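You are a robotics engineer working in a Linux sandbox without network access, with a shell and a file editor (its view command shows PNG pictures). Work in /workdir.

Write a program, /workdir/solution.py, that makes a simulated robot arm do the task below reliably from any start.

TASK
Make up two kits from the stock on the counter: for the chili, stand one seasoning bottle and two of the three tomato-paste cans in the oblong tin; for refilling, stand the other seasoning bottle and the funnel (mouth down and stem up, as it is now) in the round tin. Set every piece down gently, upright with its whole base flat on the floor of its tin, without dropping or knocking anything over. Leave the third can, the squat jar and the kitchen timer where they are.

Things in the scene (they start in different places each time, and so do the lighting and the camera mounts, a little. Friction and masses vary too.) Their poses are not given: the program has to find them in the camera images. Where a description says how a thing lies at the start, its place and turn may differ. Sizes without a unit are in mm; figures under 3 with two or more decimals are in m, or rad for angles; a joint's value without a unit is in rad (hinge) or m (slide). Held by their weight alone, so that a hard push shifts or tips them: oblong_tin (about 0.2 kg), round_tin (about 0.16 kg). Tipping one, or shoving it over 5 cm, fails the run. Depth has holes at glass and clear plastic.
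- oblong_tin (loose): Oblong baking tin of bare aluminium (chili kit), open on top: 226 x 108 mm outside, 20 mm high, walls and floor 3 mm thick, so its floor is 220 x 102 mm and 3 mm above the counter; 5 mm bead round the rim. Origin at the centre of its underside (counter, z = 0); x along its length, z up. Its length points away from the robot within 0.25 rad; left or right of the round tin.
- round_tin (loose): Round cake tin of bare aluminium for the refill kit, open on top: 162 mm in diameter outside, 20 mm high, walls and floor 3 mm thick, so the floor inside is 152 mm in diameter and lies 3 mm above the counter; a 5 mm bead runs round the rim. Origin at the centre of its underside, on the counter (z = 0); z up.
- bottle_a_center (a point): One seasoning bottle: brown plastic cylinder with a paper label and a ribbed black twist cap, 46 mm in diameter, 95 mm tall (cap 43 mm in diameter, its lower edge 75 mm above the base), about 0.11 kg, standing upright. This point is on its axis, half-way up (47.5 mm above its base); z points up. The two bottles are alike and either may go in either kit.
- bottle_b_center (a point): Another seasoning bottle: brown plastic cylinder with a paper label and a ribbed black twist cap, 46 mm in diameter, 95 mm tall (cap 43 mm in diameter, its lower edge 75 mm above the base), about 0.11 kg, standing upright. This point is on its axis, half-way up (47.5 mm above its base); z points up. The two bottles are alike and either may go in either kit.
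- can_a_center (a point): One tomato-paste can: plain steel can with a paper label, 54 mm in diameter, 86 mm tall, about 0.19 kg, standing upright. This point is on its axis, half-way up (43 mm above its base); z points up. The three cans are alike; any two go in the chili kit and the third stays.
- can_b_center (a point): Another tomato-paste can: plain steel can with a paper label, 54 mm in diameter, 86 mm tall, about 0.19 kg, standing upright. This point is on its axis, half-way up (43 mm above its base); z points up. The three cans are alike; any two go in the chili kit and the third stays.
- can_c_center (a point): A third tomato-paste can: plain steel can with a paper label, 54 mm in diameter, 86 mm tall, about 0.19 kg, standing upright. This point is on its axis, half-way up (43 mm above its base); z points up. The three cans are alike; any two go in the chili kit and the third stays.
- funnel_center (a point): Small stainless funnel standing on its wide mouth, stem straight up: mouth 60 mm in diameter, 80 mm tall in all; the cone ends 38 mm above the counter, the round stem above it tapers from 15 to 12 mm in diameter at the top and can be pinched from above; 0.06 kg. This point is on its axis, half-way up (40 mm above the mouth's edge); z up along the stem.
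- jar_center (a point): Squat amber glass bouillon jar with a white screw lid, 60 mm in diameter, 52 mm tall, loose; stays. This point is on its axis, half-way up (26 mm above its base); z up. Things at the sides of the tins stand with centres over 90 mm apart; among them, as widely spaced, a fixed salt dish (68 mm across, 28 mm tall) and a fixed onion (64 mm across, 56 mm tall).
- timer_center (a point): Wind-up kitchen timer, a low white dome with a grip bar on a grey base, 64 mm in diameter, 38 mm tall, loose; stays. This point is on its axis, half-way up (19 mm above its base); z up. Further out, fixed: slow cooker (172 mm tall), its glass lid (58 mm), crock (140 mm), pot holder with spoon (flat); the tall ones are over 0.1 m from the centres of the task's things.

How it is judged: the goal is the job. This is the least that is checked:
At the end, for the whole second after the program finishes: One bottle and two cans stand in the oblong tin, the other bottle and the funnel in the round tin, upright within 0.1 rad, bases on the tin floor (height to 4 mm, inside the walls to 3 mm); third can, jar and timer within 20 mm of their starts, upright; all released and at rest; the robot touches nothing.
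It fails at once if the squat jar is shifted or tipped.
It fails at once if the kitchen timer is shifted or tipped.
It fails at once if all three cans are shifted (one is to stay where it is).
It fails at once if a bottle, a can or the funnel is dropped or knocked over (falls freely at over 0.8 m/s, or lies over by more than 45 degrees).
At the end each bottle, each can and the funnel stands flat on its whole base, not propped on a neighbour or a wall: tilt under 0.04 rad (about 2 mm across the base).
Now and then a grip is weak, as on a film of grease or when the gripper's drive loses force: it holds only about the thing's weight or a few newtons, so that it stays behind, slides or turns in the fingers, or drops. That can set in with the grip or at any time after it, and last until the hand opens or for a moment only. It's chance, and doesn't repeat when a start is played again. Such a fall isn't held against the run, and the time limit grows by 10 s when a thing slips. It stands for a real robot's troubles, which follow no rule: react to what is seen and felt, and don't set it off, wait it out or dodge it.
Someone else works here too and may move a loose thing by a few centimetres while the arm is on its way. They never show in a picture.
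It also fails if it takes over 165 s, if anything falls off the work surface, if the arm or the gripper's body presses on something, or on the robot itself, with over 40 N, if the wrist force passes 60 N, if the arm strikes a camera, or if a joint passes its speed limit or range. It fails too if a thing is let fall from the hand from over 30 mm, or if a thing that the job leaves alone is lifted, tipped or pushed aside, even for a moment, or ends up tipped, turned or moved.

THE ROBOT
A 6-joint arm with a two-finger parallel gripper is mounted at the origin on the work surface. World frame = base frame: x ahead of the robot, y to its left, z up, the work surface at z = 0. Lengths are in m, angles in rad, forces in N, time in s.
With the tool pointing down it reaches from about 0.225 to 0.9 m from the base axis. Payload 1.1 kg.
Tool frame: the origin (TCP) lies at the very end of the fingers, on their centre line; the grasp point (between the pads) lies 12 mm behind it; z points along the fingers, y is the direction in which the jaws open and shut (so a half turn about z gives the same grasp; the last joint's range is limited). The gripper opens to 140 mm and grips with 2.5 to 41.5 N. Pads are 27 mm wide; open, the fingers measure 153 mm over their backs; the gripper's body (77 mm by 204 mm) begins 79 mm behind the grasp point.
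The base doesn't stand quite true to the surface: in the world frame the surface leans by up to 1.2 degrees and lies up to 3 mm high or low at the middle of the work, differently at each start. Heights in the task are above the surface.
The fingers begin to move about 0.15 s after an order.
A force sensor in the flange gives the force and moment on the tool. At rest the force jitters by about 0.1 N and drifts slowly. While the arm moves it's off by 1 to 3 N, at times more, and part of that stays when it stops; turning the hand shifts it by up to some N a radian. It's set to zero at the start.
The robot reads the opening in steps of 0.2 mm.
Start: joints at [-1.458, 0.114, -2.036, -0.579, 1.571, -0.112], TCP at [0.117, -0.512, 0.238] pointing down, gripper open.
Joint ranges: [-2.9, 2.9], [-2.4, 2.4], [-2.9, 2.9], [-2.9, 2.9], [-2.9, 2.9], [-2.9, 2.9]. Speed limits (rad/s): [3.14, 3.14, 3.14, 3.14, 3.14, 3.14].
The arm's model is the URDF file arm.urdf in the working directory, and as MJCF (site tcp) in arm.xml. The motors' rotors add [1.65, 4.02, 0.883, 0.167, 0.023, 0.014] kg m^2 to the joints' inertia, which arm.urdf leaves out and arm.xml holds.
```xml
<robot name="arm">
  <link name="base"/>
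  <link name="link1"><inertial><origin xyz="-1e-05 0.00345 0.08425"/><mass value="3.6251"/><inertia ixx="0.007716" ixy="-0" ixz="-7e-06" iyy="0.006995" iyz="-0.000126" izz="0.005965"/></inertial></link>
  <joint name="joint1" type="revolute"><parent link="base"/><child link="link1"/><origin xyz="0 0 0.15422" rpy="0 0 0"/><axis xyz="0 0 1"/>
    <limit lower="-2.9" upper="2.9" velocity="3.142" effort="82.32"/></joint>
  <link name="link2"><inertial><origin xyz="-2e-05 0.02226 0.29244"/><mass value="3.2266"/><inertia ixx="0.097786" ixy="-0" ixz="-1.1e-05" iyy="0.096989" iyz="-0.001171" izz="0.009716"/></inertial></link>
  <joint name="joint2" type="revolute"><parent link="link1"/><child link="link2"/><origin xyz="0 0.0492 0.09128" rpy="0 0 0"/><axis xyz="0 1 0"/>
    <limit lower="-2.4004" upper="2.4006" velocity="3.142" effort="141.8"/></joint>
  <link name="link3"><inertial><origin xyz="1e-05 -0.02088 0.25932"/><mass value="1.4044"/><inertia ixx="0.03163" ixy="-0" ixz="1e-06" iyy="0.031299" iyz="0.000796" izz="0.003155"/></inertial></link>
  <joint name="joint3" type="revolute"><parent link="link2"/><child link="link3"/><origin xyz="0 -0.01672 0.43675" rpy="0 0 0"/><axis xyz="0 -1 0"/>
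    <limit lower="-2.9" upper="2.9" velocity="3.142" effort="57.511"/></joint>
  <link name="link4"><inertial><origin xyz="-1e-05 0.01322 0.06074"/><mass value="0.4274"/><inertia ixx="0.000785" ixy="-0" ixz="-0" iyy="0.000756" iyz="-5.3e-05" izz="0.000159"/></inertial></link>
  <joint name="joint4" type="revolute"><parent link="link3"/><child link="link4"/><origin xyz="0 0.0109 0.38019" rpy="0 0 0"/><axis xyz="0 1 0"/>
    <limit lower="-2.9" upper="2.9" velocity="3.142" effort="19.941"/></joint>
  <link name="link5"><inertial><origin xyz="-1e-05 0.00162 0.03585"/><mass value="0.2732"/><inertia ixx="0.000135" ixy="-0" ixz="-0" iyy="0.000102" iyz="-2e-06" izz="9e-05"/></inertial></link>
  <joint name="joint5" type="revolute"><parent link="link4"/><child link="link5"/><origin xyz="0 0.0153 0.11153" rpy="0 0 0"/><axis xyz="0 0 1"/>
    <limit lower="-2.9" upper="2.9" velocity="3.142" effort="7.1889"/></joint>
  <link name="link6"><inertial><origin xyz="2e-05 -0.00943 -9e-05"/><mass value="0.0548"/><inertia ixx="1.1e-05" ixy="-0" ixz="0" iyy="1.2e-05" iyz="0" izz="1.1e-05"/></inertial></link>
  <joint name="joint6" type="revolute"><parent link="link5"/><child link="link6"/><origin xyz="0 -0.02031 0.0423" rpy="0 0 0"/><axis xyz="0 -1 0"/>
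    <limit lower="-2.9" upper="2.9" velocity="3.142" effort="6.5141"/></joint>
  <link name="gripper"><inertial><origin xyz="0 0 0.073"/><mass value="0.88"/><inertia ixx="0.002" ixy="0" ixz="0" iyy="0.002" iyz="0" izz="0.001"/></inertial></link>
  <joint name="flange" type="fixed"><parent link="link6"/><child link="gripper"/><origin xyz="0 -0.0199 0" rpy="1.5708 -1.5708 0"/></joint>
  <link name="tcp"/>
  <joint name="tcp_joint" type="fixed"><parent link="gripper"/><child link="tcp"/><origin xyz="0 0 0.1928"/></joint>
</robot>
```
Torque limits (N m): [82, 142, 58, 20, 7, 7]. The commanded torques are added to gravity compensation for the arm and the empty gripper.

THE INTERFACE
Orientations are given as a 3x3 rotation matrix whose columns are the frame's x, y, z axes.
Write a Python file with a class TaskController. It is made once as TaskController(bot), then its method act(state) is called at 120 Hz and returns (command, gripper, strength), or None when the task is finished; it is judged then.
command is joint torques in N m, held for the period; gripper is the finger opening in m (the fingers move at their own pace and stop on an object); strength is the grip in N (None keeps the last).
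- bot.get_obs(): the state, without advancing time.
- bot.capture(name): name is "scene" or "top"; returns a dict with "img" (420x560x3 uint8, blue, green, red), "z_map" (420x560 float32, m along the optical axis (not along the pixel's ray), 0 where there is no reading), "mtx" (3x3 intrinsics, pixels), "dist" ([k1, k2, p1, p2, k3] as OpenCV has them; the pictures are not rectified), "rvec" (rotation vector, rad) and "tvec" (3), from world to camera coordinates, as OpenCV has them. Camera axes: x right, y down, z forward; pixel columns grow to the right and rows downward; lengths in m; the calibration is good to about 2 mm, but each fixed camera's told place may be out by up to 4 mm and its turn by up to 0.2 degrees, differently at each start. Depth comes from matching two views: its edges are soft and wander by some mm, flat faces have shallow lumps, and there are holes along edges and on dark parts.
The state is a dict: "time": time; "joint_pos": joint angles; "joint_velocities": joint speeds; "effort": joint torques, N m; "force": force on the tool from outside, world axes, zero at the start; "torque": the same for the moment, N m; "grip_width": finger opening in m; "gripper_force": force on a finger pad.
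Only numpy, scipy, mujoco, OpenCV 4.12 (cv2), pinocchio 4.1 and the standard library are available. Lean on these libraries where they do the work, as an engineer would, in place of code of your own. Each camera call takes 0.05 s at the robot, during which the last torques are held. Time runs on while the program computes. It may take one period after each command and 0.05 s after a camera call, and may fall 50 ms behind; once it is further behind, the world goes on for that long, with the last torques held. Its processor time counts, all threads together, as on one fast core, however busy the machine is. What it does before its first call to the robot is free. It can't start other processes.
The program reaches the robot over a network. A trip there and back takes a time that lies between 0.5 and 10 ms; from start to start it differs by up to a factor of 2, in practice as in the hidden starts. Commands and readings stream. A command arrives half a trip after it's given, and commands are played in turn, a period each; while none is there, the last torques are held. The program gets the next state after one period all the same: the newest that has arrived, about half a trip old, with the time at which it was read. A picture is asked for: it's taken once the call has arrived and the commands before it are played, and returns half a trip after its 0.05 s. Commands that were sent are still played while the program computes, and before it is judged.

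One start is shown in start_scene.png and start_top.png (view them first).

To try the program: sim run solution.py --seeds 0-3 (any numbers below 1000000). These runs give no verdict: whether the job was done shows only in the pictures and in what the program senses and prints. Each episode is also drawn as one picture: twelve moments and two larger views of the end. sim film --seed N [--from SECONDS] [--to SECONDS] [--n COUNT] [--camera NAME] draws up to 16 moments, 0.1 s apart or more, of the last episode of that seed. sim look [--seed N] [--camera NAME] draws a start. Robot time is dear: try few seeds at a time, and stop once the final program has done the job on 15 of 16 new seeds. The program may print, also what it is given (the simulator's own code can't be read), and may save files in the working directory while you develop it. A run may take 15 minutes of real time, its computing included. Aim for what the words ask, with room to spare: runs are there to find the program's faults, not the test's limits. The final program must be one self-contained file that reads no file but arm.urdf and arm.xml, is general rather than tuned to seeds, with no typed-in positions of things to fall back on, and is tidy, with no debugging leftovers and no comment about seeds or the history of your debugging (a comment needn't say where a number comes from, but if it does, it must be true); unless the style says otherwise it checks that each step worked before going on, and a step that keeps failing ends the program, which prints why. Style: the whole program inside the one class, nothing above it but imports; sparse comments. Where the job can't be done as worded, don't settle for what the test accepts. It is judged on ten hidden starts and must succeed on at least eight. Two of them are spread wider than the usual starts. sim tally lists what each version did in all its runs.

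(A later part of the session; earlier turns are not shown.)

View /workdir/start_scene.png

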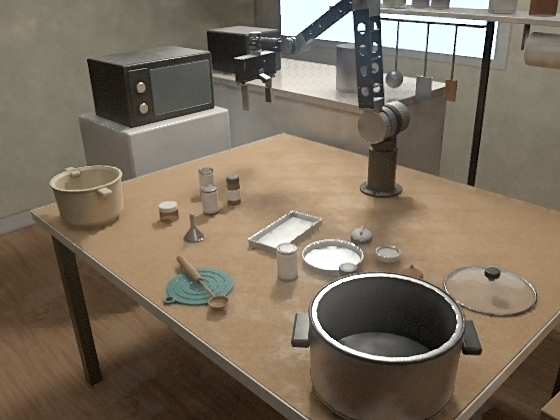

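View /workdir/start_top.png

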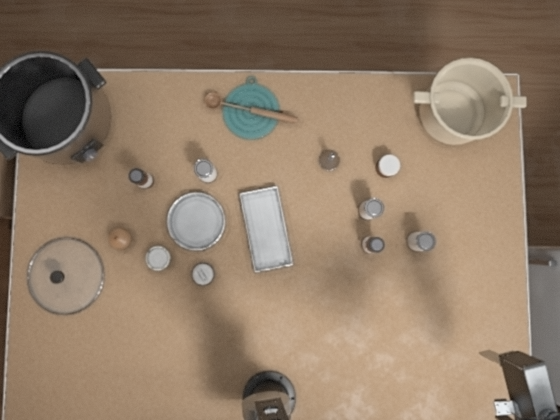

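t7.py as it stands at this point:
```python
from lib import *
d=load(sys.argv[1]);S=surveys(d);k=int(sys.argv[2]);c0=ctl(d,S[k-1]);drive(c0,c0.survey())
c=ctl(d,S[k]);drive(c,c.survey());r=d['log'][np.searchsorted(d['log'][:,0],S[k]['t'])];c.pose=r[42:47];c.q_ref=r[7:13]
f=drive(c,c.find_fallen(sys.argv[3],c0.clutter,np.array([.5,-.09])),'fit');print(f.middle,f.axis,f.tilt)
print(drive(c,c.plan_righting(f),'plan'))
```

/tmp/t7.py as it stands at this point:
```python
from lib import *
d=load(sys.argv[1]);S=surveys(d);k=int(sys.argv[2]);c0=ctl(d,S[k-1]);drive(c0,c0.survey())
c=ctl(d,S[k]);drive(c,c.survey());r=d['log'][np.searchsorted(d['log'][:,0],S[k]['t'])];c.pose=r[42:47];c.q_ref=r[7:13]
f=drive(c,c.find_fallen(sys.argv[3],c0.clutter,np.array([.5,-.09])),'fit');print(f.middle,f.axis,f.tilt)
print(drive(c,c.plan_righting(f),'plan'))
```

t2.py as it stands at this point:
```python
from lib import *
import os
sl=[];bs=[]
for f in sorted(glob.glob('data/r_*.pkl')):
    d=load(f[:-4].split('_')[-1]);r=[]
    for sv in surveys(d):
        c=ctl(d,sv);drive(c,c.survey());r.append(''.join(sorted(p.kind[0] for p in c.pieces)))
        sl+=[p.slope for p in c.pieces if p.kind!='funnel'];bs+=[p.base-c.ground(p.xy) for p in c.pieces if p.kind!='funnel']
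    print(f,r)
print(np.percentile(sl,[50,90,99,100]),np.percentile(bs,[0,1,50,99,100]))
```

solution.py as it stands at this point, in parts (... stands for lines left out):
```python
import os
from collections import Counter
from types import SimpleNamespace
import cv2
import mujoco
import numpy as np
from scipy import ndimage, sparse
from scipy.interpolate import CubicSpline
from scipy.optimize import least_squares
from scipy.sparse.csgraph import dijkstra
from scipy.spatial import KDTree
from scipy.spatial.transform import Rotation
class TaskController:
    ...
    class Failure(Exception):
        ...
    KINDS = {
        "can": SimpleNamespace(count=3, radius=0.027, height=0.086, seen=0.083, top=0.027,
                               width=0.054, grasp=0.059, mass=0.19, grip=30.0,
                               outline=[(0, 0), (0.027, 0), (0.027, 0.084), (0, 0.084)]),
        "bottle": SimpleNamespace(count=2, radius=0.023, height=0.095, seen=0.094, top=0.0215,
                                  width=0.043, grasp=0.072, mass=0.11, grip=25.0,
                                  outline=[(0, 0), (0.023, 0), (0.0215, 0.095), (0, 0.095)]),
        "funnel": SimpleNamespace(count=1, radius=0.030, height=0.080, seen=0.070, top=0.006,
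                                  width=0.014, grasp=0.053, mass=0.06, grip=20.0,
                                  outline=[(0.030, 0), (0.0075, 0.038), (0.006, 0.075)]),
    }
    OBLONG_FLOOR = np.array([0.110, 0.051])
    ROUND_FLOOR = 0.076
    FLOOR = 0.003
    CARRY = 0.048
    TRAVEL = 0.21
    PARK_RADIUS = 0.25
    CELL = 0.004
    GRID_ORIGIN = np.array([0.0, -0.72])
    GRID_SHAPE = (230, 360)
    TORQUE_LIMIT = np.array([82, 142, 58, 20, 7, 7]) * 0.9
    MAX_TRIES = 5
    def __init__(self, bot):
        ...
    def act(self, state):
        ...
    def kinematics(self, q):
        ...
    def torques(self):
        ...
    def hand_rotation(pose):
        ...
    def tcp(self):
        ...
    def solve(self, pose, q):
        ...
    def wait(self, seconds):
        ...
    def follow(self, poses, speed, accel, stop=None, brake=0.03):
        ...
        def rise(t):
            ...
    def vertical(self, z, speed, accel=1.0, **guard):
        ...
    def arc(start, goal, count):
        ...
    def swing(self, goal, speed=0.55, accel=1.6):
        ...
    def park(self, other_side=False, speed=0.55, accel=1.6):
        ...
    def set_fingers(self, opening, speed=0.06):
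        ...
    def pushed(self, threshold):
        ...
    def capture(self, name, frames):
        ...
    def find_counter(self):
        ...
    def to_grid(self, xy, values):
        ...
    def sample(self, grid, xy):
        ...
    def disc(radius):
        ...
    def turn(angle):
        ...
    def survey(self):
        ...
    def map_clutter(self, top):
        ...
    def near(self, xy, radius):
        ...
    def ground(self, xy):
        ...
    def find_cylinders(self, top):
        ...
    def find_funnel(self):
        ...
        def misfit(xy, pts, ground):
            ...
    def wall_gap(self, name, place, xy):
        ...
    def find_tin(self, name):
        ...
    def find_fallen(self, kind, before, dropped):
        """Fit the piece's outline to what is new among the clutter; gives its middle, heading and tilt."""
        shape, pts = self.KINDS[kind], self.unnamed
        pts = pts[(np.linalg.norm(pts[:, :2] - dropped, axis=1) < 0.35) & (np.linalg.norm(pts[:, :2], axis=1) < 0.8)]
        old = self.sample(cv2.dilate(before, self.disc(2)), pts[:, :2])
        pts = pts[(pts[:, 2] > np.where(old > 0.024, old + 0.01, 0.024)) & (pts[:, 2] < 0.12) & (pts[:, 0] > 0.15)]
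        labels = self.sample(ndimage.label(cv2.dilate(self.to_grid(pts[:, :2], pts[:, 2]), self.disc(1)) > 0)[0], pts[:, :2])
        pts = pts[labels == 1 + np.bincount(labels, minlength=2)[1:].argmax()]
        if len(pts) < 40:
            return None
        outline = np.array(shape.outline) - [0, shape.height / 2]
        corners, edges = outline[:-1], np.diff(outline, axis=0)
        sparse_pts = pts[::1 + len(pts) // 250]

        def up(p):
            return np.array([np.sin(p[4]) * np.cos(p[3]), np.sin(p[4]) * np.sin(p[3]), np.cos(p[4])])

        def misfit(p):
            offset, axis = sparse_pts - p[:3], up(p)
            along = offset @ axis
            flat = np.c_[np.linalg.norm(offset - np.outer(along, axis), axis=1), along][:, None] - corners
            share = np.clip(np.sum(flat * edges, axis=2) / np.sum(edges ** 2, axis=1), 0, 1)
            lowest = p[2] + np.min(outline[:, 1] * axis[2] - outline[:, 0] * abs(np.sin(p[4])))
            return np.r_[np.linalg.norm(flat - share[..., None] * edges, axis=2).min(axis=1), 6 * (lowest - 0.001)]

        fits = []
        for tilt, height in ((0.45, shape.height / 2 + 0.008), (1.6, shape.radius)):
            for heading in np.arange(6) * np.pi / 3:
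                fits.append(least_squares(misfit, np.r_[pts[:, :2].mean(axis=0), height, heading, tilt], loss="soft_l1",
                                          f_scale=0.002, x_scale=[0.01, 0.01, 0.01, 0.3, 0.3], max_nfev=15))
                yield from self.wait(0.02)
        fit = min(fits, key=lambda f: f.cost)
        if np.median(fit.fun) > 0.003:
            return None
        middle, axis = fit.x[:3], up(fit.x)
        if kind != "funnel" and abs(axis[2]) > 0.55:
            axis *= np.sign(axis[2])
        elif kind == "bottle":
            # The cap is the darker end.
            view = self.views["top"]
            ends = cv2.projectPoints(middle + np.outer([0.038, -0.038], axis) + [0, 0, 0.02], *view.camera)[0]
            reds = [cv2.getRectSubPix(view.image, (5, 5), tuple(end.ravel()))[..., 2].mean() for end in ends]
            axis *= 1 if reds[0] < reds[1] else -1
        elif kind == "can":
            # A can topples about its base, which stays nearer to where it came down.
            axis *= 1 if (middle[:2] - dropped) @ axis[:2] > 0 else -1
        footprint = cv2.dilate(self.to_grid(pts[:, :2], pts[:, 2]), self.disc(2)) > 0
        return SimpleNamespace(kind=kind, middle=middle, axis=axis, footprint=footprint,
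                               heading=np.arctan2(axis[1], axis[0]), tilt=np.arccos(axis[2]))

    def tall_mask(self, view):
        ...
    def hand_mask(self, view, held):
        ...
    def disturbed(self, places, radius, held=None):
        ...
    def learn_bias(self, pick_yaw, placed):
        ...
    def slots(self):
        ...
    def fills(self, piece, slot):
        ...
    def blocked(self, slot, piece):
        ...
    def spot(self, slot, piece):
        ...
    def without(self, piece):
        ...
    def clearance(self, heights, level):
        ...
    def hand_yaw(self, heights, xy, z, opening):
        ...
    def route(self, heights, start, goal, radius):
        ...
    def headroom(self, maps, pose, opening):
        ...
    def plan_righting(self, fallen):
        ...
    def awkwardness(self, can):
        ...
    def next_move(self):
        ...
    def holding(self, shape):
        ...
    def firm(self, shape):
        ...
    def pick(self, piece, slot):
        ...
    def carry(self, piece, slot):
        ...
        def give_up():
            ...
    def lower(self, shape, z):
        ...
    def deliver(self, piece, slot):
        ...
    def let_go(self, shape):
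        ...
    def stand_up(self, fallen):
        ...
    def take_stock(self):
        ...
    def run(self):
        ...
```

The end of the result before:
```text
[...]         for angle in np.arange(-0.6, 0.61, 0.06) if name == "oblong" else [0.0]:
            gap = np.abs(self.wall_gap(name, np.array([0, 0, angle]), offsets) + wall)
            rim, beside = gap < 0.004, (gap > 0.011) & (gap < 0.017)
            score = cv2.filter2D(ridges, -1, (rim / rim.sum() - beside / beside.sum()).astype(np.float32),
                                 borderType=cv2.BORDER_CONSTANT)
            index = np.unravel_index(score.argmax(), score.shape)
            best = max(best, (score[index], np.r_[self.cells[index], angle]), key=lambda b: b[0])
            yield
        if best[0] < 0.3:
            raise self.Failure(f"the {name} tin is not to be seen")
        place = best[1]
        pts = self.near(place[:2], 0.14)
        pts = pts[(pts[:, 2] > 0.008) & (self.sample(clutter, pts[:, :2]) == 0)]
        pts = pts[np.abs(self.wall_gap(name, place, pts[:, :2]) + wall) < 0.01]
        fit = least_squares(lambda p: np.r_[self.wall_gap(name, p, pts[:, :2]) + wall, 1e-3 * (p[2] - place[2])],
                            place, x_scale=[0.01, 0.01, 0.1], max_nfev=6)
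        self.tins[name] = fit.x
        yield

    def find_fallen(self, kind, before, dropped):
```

```bash
cd /workdir; sed -n 405p solution.py; python - <<'E'
s=open('solution.py').read()
s=s.replace('''        labels = self.sample(ndimage.label(cv2.dilate(self.to_grid(pts[:, :2], pts[:, 2]), self.disc(1)) > 0)[0], pts[:, :2])
''','''        blobs = ndimage.label(cv2.dilate(self.to_grid(pts[:, :2], pts[:, 2]), self.disc(1)) > 0)[0]
        labels = self.sample(blobs, pts[:, :2])
''')
open('solution.py','w').write(s)
E
OMP_NUM_THREADS=1 python t7.py 22440 1 funnel; OMP_NUM_THREADS=1 python t2.py | cut -c1-150; time sim run solution.py --seeds 100-107
```

```text
        labels = self.sample(ndimage.label(cv2.dilate(self.to_grid(pts[:, :2], pts[:, 2]), self.disc(1)) > 0)[0], pts[:, :2])
   fit max 20 tot 197 n 36
[ 0.60474557 -0.14084075  0.04837938] [ 0.00716026 -0.51995145  0.8541658 ] 0.5468518279084981
   plan max 20 tot 265 n 105
(array([ 0.60484991, -0.14841732,  0.05908298, -1.55702618,  0.36456789]), array([ 0.47991467, -0.17690236,  0.05308284, -1.66507807, -0.18228394]), 0.049999999999999996)
seed 100: ran (79.6 s)
  peaks (forces smoothed over 0.04 s; joint_speed as a share of its limit): {'wrist_N': 3.02, 'joint_speed': 0.56}
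  printed:
    Both kits are complete.
seed 101: ran (79.93 s)
  peaks (forces smoothed over 0.04 s; joint_speed as a share of its limit): {'wrist_N': 2.61, 'joint_speed': 0.52}
  printed:
    Both kits are complete.
seed 102: ran (81.91 s)
  peaks (forces smoothed over 0.04 s; joint_speed as a share of its limit): {'wrist_N': 3.31, 'joint_speed': 0.52}; upsets: ['bottle_a was moved 26 mm at 4.1 s']
  printed:
    Both kits are complete.
seed 103: ran (87.63 s)
  peaks (forces smoothed over 0.04 s; joint_speed as a share of its limit): {'wrist_N': 3.33, 'joint_speed': 0.57}; upsets: ['bottle_a was moved 18 mm at 2.1 s']
  printed:
    can: something has moved
    Both kits are complete.
seed 104: ran (81.52 s)
  peaks (forces smoothed over 0.04 s; joint_speed as a share of its limit): {'wrist_N': 2.96, 'joint_speed': 0.46}
  printed:
    Both kits are complete.
seed 105: ran (105.72 s)
  peaks (forces smoothed over 0.04 s; joint_speed as a share of its limit): {'wrist_N': 2.21, 'joint_speed': 0.5}; upsets: ['bottle_a was moved 29 mm at 2.8 s']
  printed:
    can: something has moved
    bottle: the grip is not sound
    funnel: it slipped from the fingers
    Both kits are complete.
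seed 106: ran (84.36 s)
  peaks (forces smoothed over 0.04 s; joint_speed as a share of its limit): {'wrist_N': 2.71, 'joint_speed': 0.53}
  printed:
    Both kits are complete.
seed 107: ran (81.28 s)
  peaks (forces smoothed over 0.04 s; joint_speed as a share of its limit): {'wrist_N': 2.9, 'joint_speed': 0.51}
  printed:
    Both kits are complete.
seed 100 drawn, picture: /workdir/pics/film_42_100.png
seed 101 drawn, picture: /workdir/pics/film_42_101.png
seed 102 drawn, picture: /workdir/pics/film_42_102.png
seed 103 drawn, picture: /workdir/pics/film_42_103.png
seed 104 drawn, picture: /workdir/pics/film_42_104.png
seed 105 drawn, picture: /workdir/pics/film_42_105.png
seed 106 drawn, picture: /workdir/pics/film_42_106.png
seed 107 drawn, picture: /workdir/pics/film_42_107.png
8 run
Traceback (most recent call last):
  File "/workdir/t2.py", line 8, in <module>
    sl+=[p.slope for p in c.pieces if p.kind!='funnel'];bs+=[p.base-c.ground(p.xy) for p in c.pieces if p.kind!='funnel']
         ^^^^^^^
AttributeError: 'types.SimpleNamespace' object has no attribute 'slope'

real	5m35.146s
user	0m0.034s
sys	0m0.007s
```

```bash
cd /workdir; sim run solution.py --seeds 108-115 | grep -v drawn; python - <<'E'
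import cv2,glob,numpy as np
for k,r in enumerate((range(100,108),range(108,116))):
    ims=[]
    for s in r:
        im=cv2.imread(sorted(glob.glob('pics/film_*_%d.png'%s))[-1]);e=im[675:]
        t=np.hstack([e[70:340,90:510],cv2.resize(e[140:330,730:1090],None,fx=270/190,fy=270/190)[:270,:480]]);cv2.putText(t,str(s),(5,20),0,.7,(0,255,255),2);ims.append(t)
    cv2.imwrite('pics/end%d.png'%k,np.vstack([np.hstack(ims[i:i+2]) for i in range(0,8,2)]))
E
```

View /workdir/pics/end0.png

View /workdir/pics/end1.png

```text
seed 108: ran (81.14 s)
  peaks (forces smoothed over 0.04 s; joint_speed as a share of its limit): {'wrist_N': 2.51, 'joint_speed': 0.57}; upsets: ['bottle_a was moved 27 mm at 1.9 s']
  printed:
    Both kits are complete.
seed 109: ran (78.37 s)
  peaks (forces smoothed over 0.04 s; joint_speed as a share of its limit): {'wrist_N': 2.46, 'joint_speed': 0.51}
  printed:
    Both kits are complete.
seed 110: ran (88.78 s)
  peaks (forces smoothed over 0.04 s; joint_speed as a share of its limit): {'wrist_N': 2.6, 'joint_speed': 0.54}
  printed:
    can: the grip is not sound
    Both kits are complete.
seed 111: ran (105.7 s)
  peaks (forces smoothed over 0.04 s; joint_speed as a share of its limit): {'wrist_N': 7.09, 'joint_speed': 0.51}
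  printed:
    bottle: the grip is not sound
    bottle: the grip is not sound
    Both kits are complete.
seed 112: ran (77.43 s)
  peaks (forces smoothed over 0.04 s; joint_speed as a share of its limit): {'wrist_N': 2.51, 'joint_speed': 0.53}
  printed:
    Both kits are complete.
seed 113: ran (78.78 s)
  peaks (forces smoothed over 0.04 s; joint_speed as a share of its limit): {'wrist_N': 2.45, 'joint_speed': 0.51}
  printed:
    Both kits are complete.
seed 114: ran (78.78 s)
  peaks (forces smoothed over 0.04 s; joint_speed as a share of its limit): {'wrist_N': 2.66, 'joint_speed': 0.49}
  printed:
    Both kits are complete.
seed 115: ran (86.19 s)
  peaks (forces smoothed over 0.04 s; joint_speed as a share of its limit): {'wrist_N': 2.98, 'joint_speed': 0.47}
  printed:
    bottle: the grip is not sound
    can: the grip weakened
    Both kits are complete.
8 run
```

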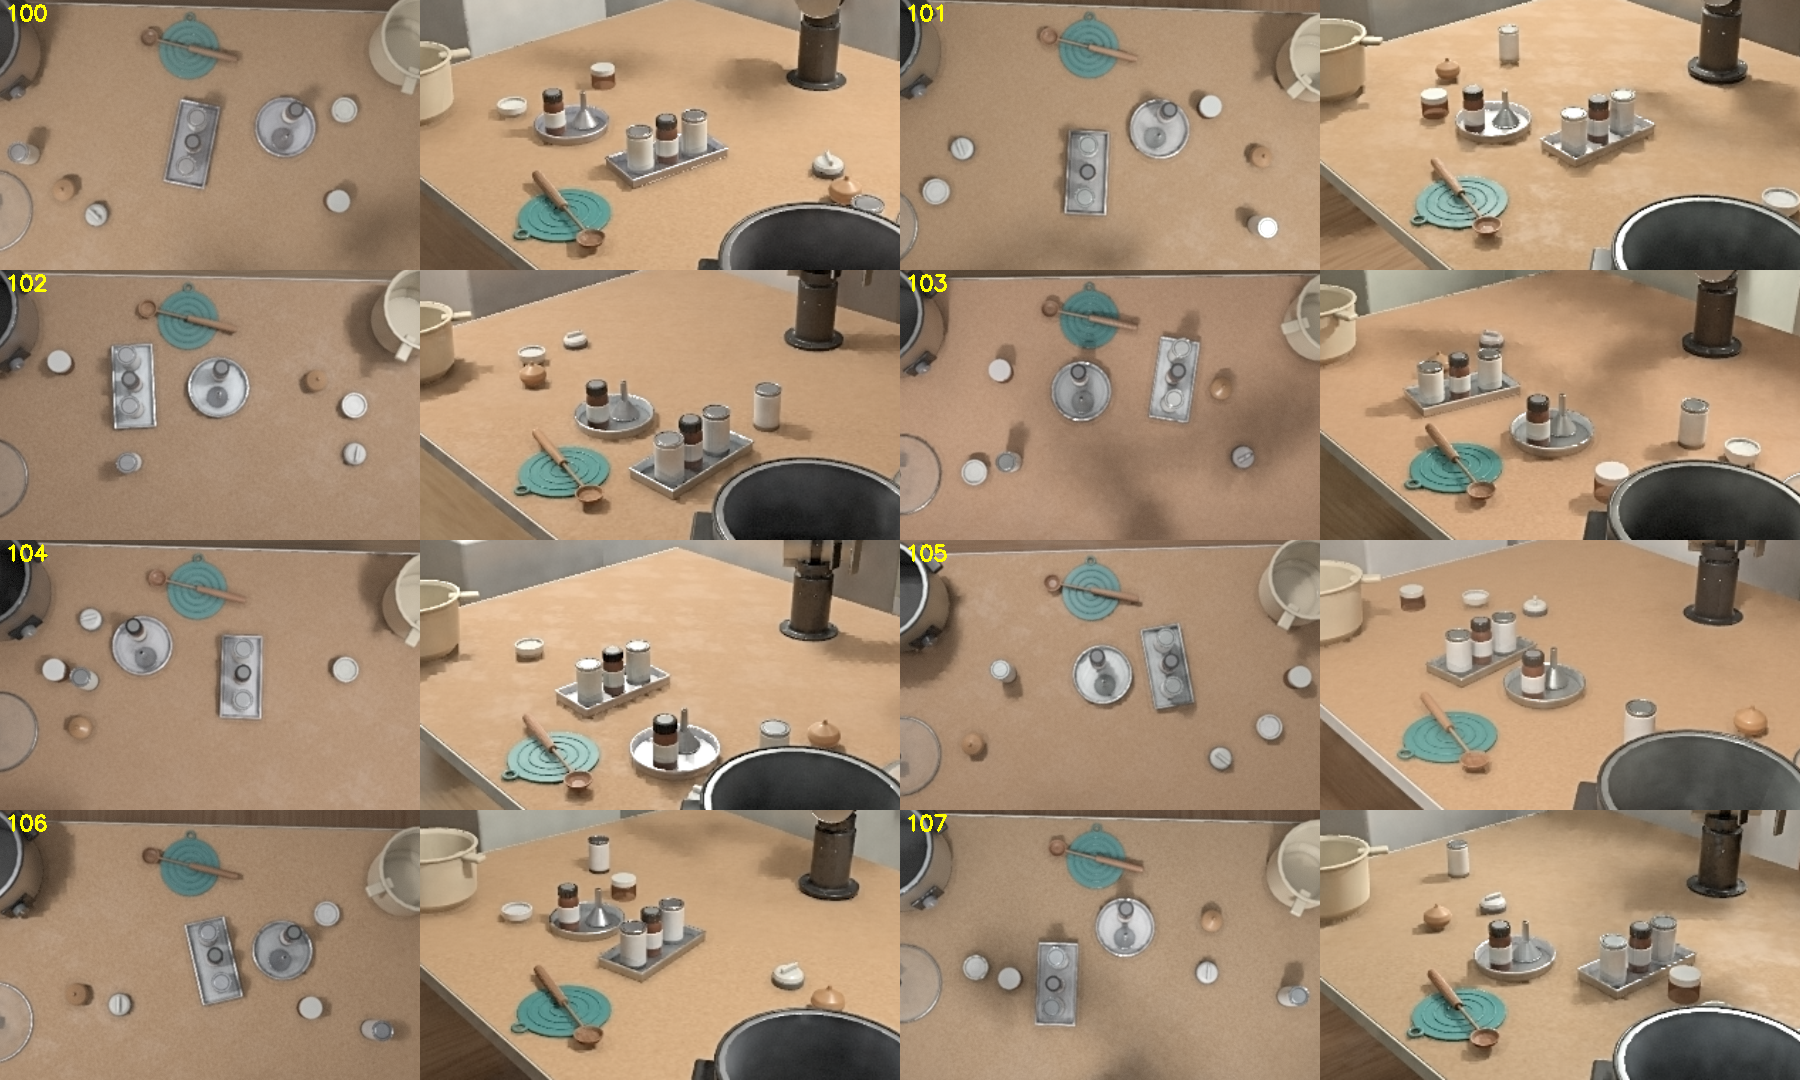

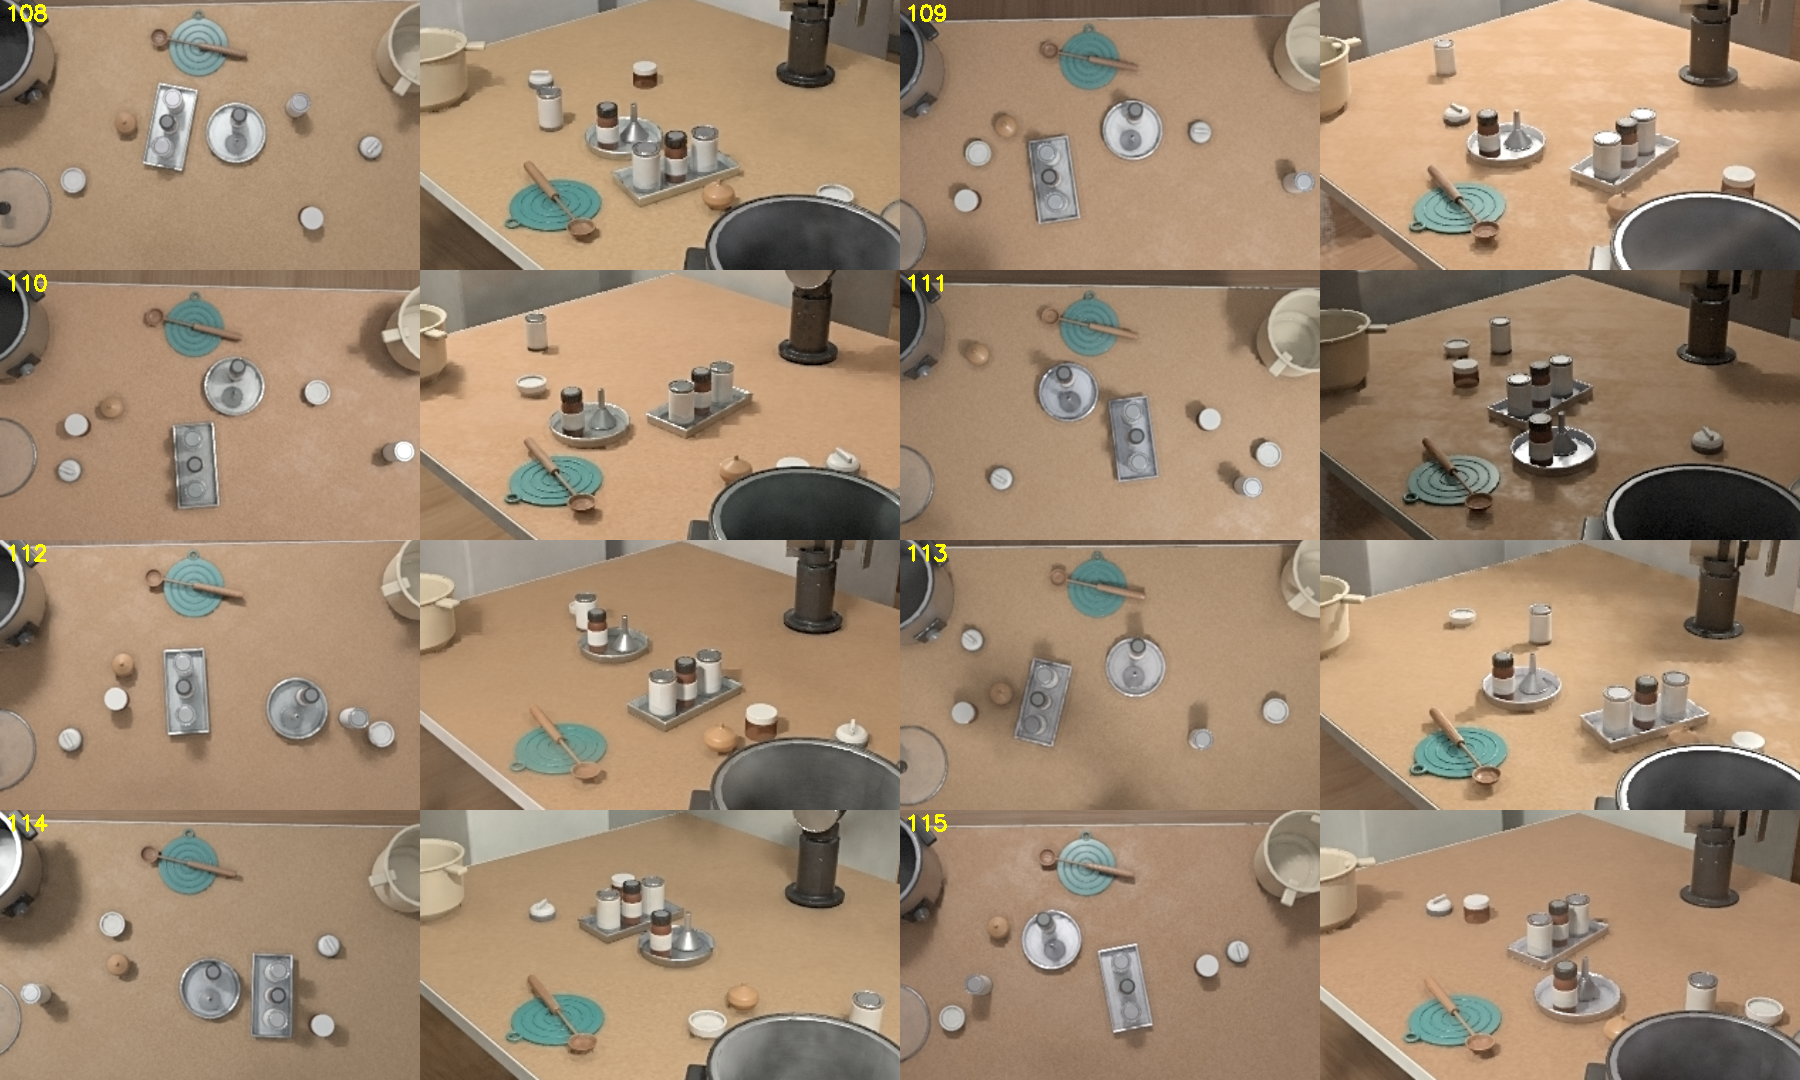

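```bash
cd /workdir; for s in $(seq 100 115); do sim look --seed $s --camera top; done | tail -2; ls pics | grep -v film | head -30; sim tally solution.py
```

```bash
cd /workdir; cp $(ls pics/film_*_111.png | tail -1) pics/a.png
```

View /workdir/pics/a.png

```text
picture: /workdir/pics/look_15.png
picture: /workdir/pics/look_16.png
a.png
all.png
b.png
end0.png
end1.png
look_1.png
look_10.png
look_11.png
look_12.png
look_13.png
look_14.png
look_15.png
look_16.png
look_2.png
look_3.png
look_4.png
look_5.png
look_6.png
look_7.png
look_8.png
look_9.png
version 1, grab.py: 8 runs, on seeds 0-7; peak wrist force 0 N, highest fall 0 mm, largest shift of a thing to be left alone 0 mm
version 2, dev.py: 2 runs, on seeds 0-1; peak wrist force 0 N, highest fall 0 mm, largest shift of a thing to be left alone 0 mm
version 3, dev.py: 2 runs, on seeds 0-1; peak wrist force 4 N, highest fall 0 mm, largest shift of a thing to be left alone 0 mm
version 4, dev.py: 8 runs, on seeds 2-9; peak wrist force 4 N, highest fall 0 mm, largest shift of a thing to be left alone 0 mm
version 5, dev.py: 8 runs, on seeds 8-15; peak wrist force 4 N, highest fall 0 mm, largest shift of a thing to be left alone 0 mm
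version 6, exp.py: 1 runs, on seeds 11; peak wrist force 4 N, highest fall 1 mm, largest shift of a thing to be left alone 0 mm
version 7, e2.py: 1 runs, on seeds 12; peak wrist force 2 N, highest fall 2 mm, largest shift of a thing to be left alone 0 mm
version 8, e3.py: 1 runs, on seeds 14; peak wrist force 2 N, highest fall 2 mm, largest shift of a thing to be left alone 0 mm
version 9, e1.py: 1 runs, on seeds 11; peak wrist force 2 N, highest fall 2 mm, largest shift of a thing to be left alone 0 mm
version 10, e2.py: 1 runs, on seeds 10; peak wrist force 3 N, highest fall 1 mm, largest shift of a thing to be left alone 0 mm
version 11, e3.py: 1 runs, on seeds 14; peak wrist force 2 N, highest fall 2 mm, largest shift of a thing to be left alone 0 mm
version 12, solution.py as it stands: 16 runs, on seeds 100-115; peak wrist force 7 N, highest fall 0 mm, largest shift of a thing to be left alone 0 mm
```

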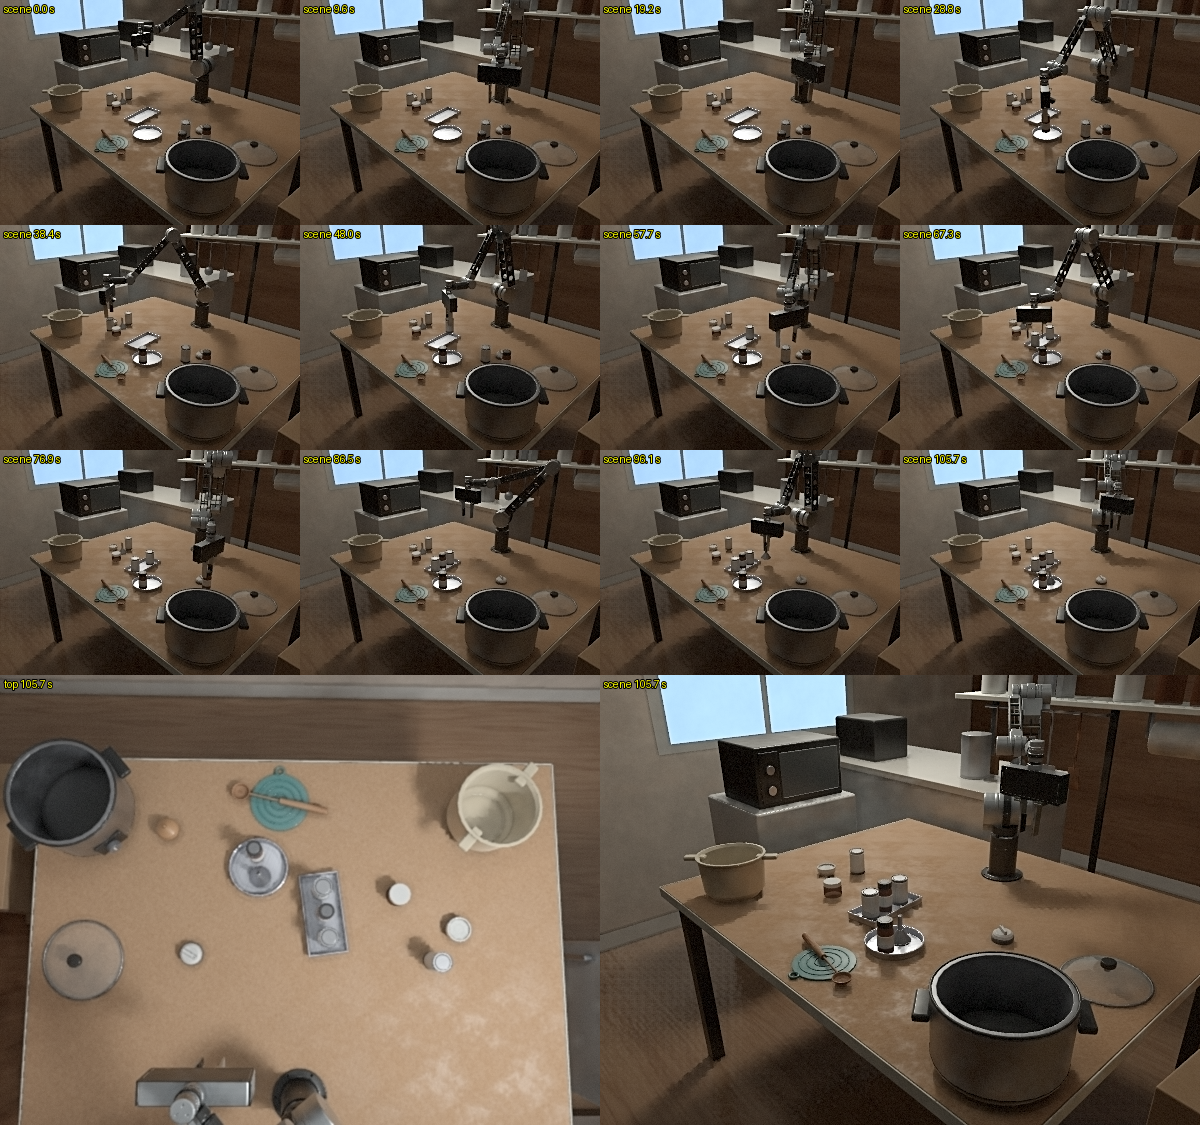

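```bash
cd /workdir; mkdir -p /tmp/dev && mv data old grab.py viz.py an.py off.py prof.py mk.py dev.py lib.py plot.py t?.py e?.py exp*.py o? /tmp/dev/; rm -rf __pycache__; ls; grep -n "#\|print(" solution.py; sim tally solution.py | tail -1
```

```text
arm.urdf
arm.xml
pics
solution.py
start_scene.png
start_top.png
27:    # seen: the top's height in the depth; top: its radius; grasp: the fingertips' height;
28:    # outline: (radius, height) from the base to the top.
82:            print("Stopped:", failure)
86:    # Arm
217:    # Perception
302:        # Wide holes in the depth are glass: count them as 60 mm tall.
438:            # The cap is the darker end.
444:            # A can topples about its base, which stays nearer to where it came down.
502:    # Planning
673:        # Pair like pieces with slots for the least carrying, then take the shortest carry first.
677:    # The job: each step returns what went wrong, or None.
759:                # A stop at the rim's height is suspect, unless the piece may have slid in a weak grip.
811:                print(f"fallen {fallen.kind}: {problem or 'set down upright'}")
831:                print(f"{move.piece.kind}: {problem}")
838:        print("Both kits are complete.")
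version 12, solution.py as it stands: 16 runs, on seeds 100-115; peak wrist force 7 N, highest fall 0 mm, largest shift of a thing to be left alone 0 mm
```

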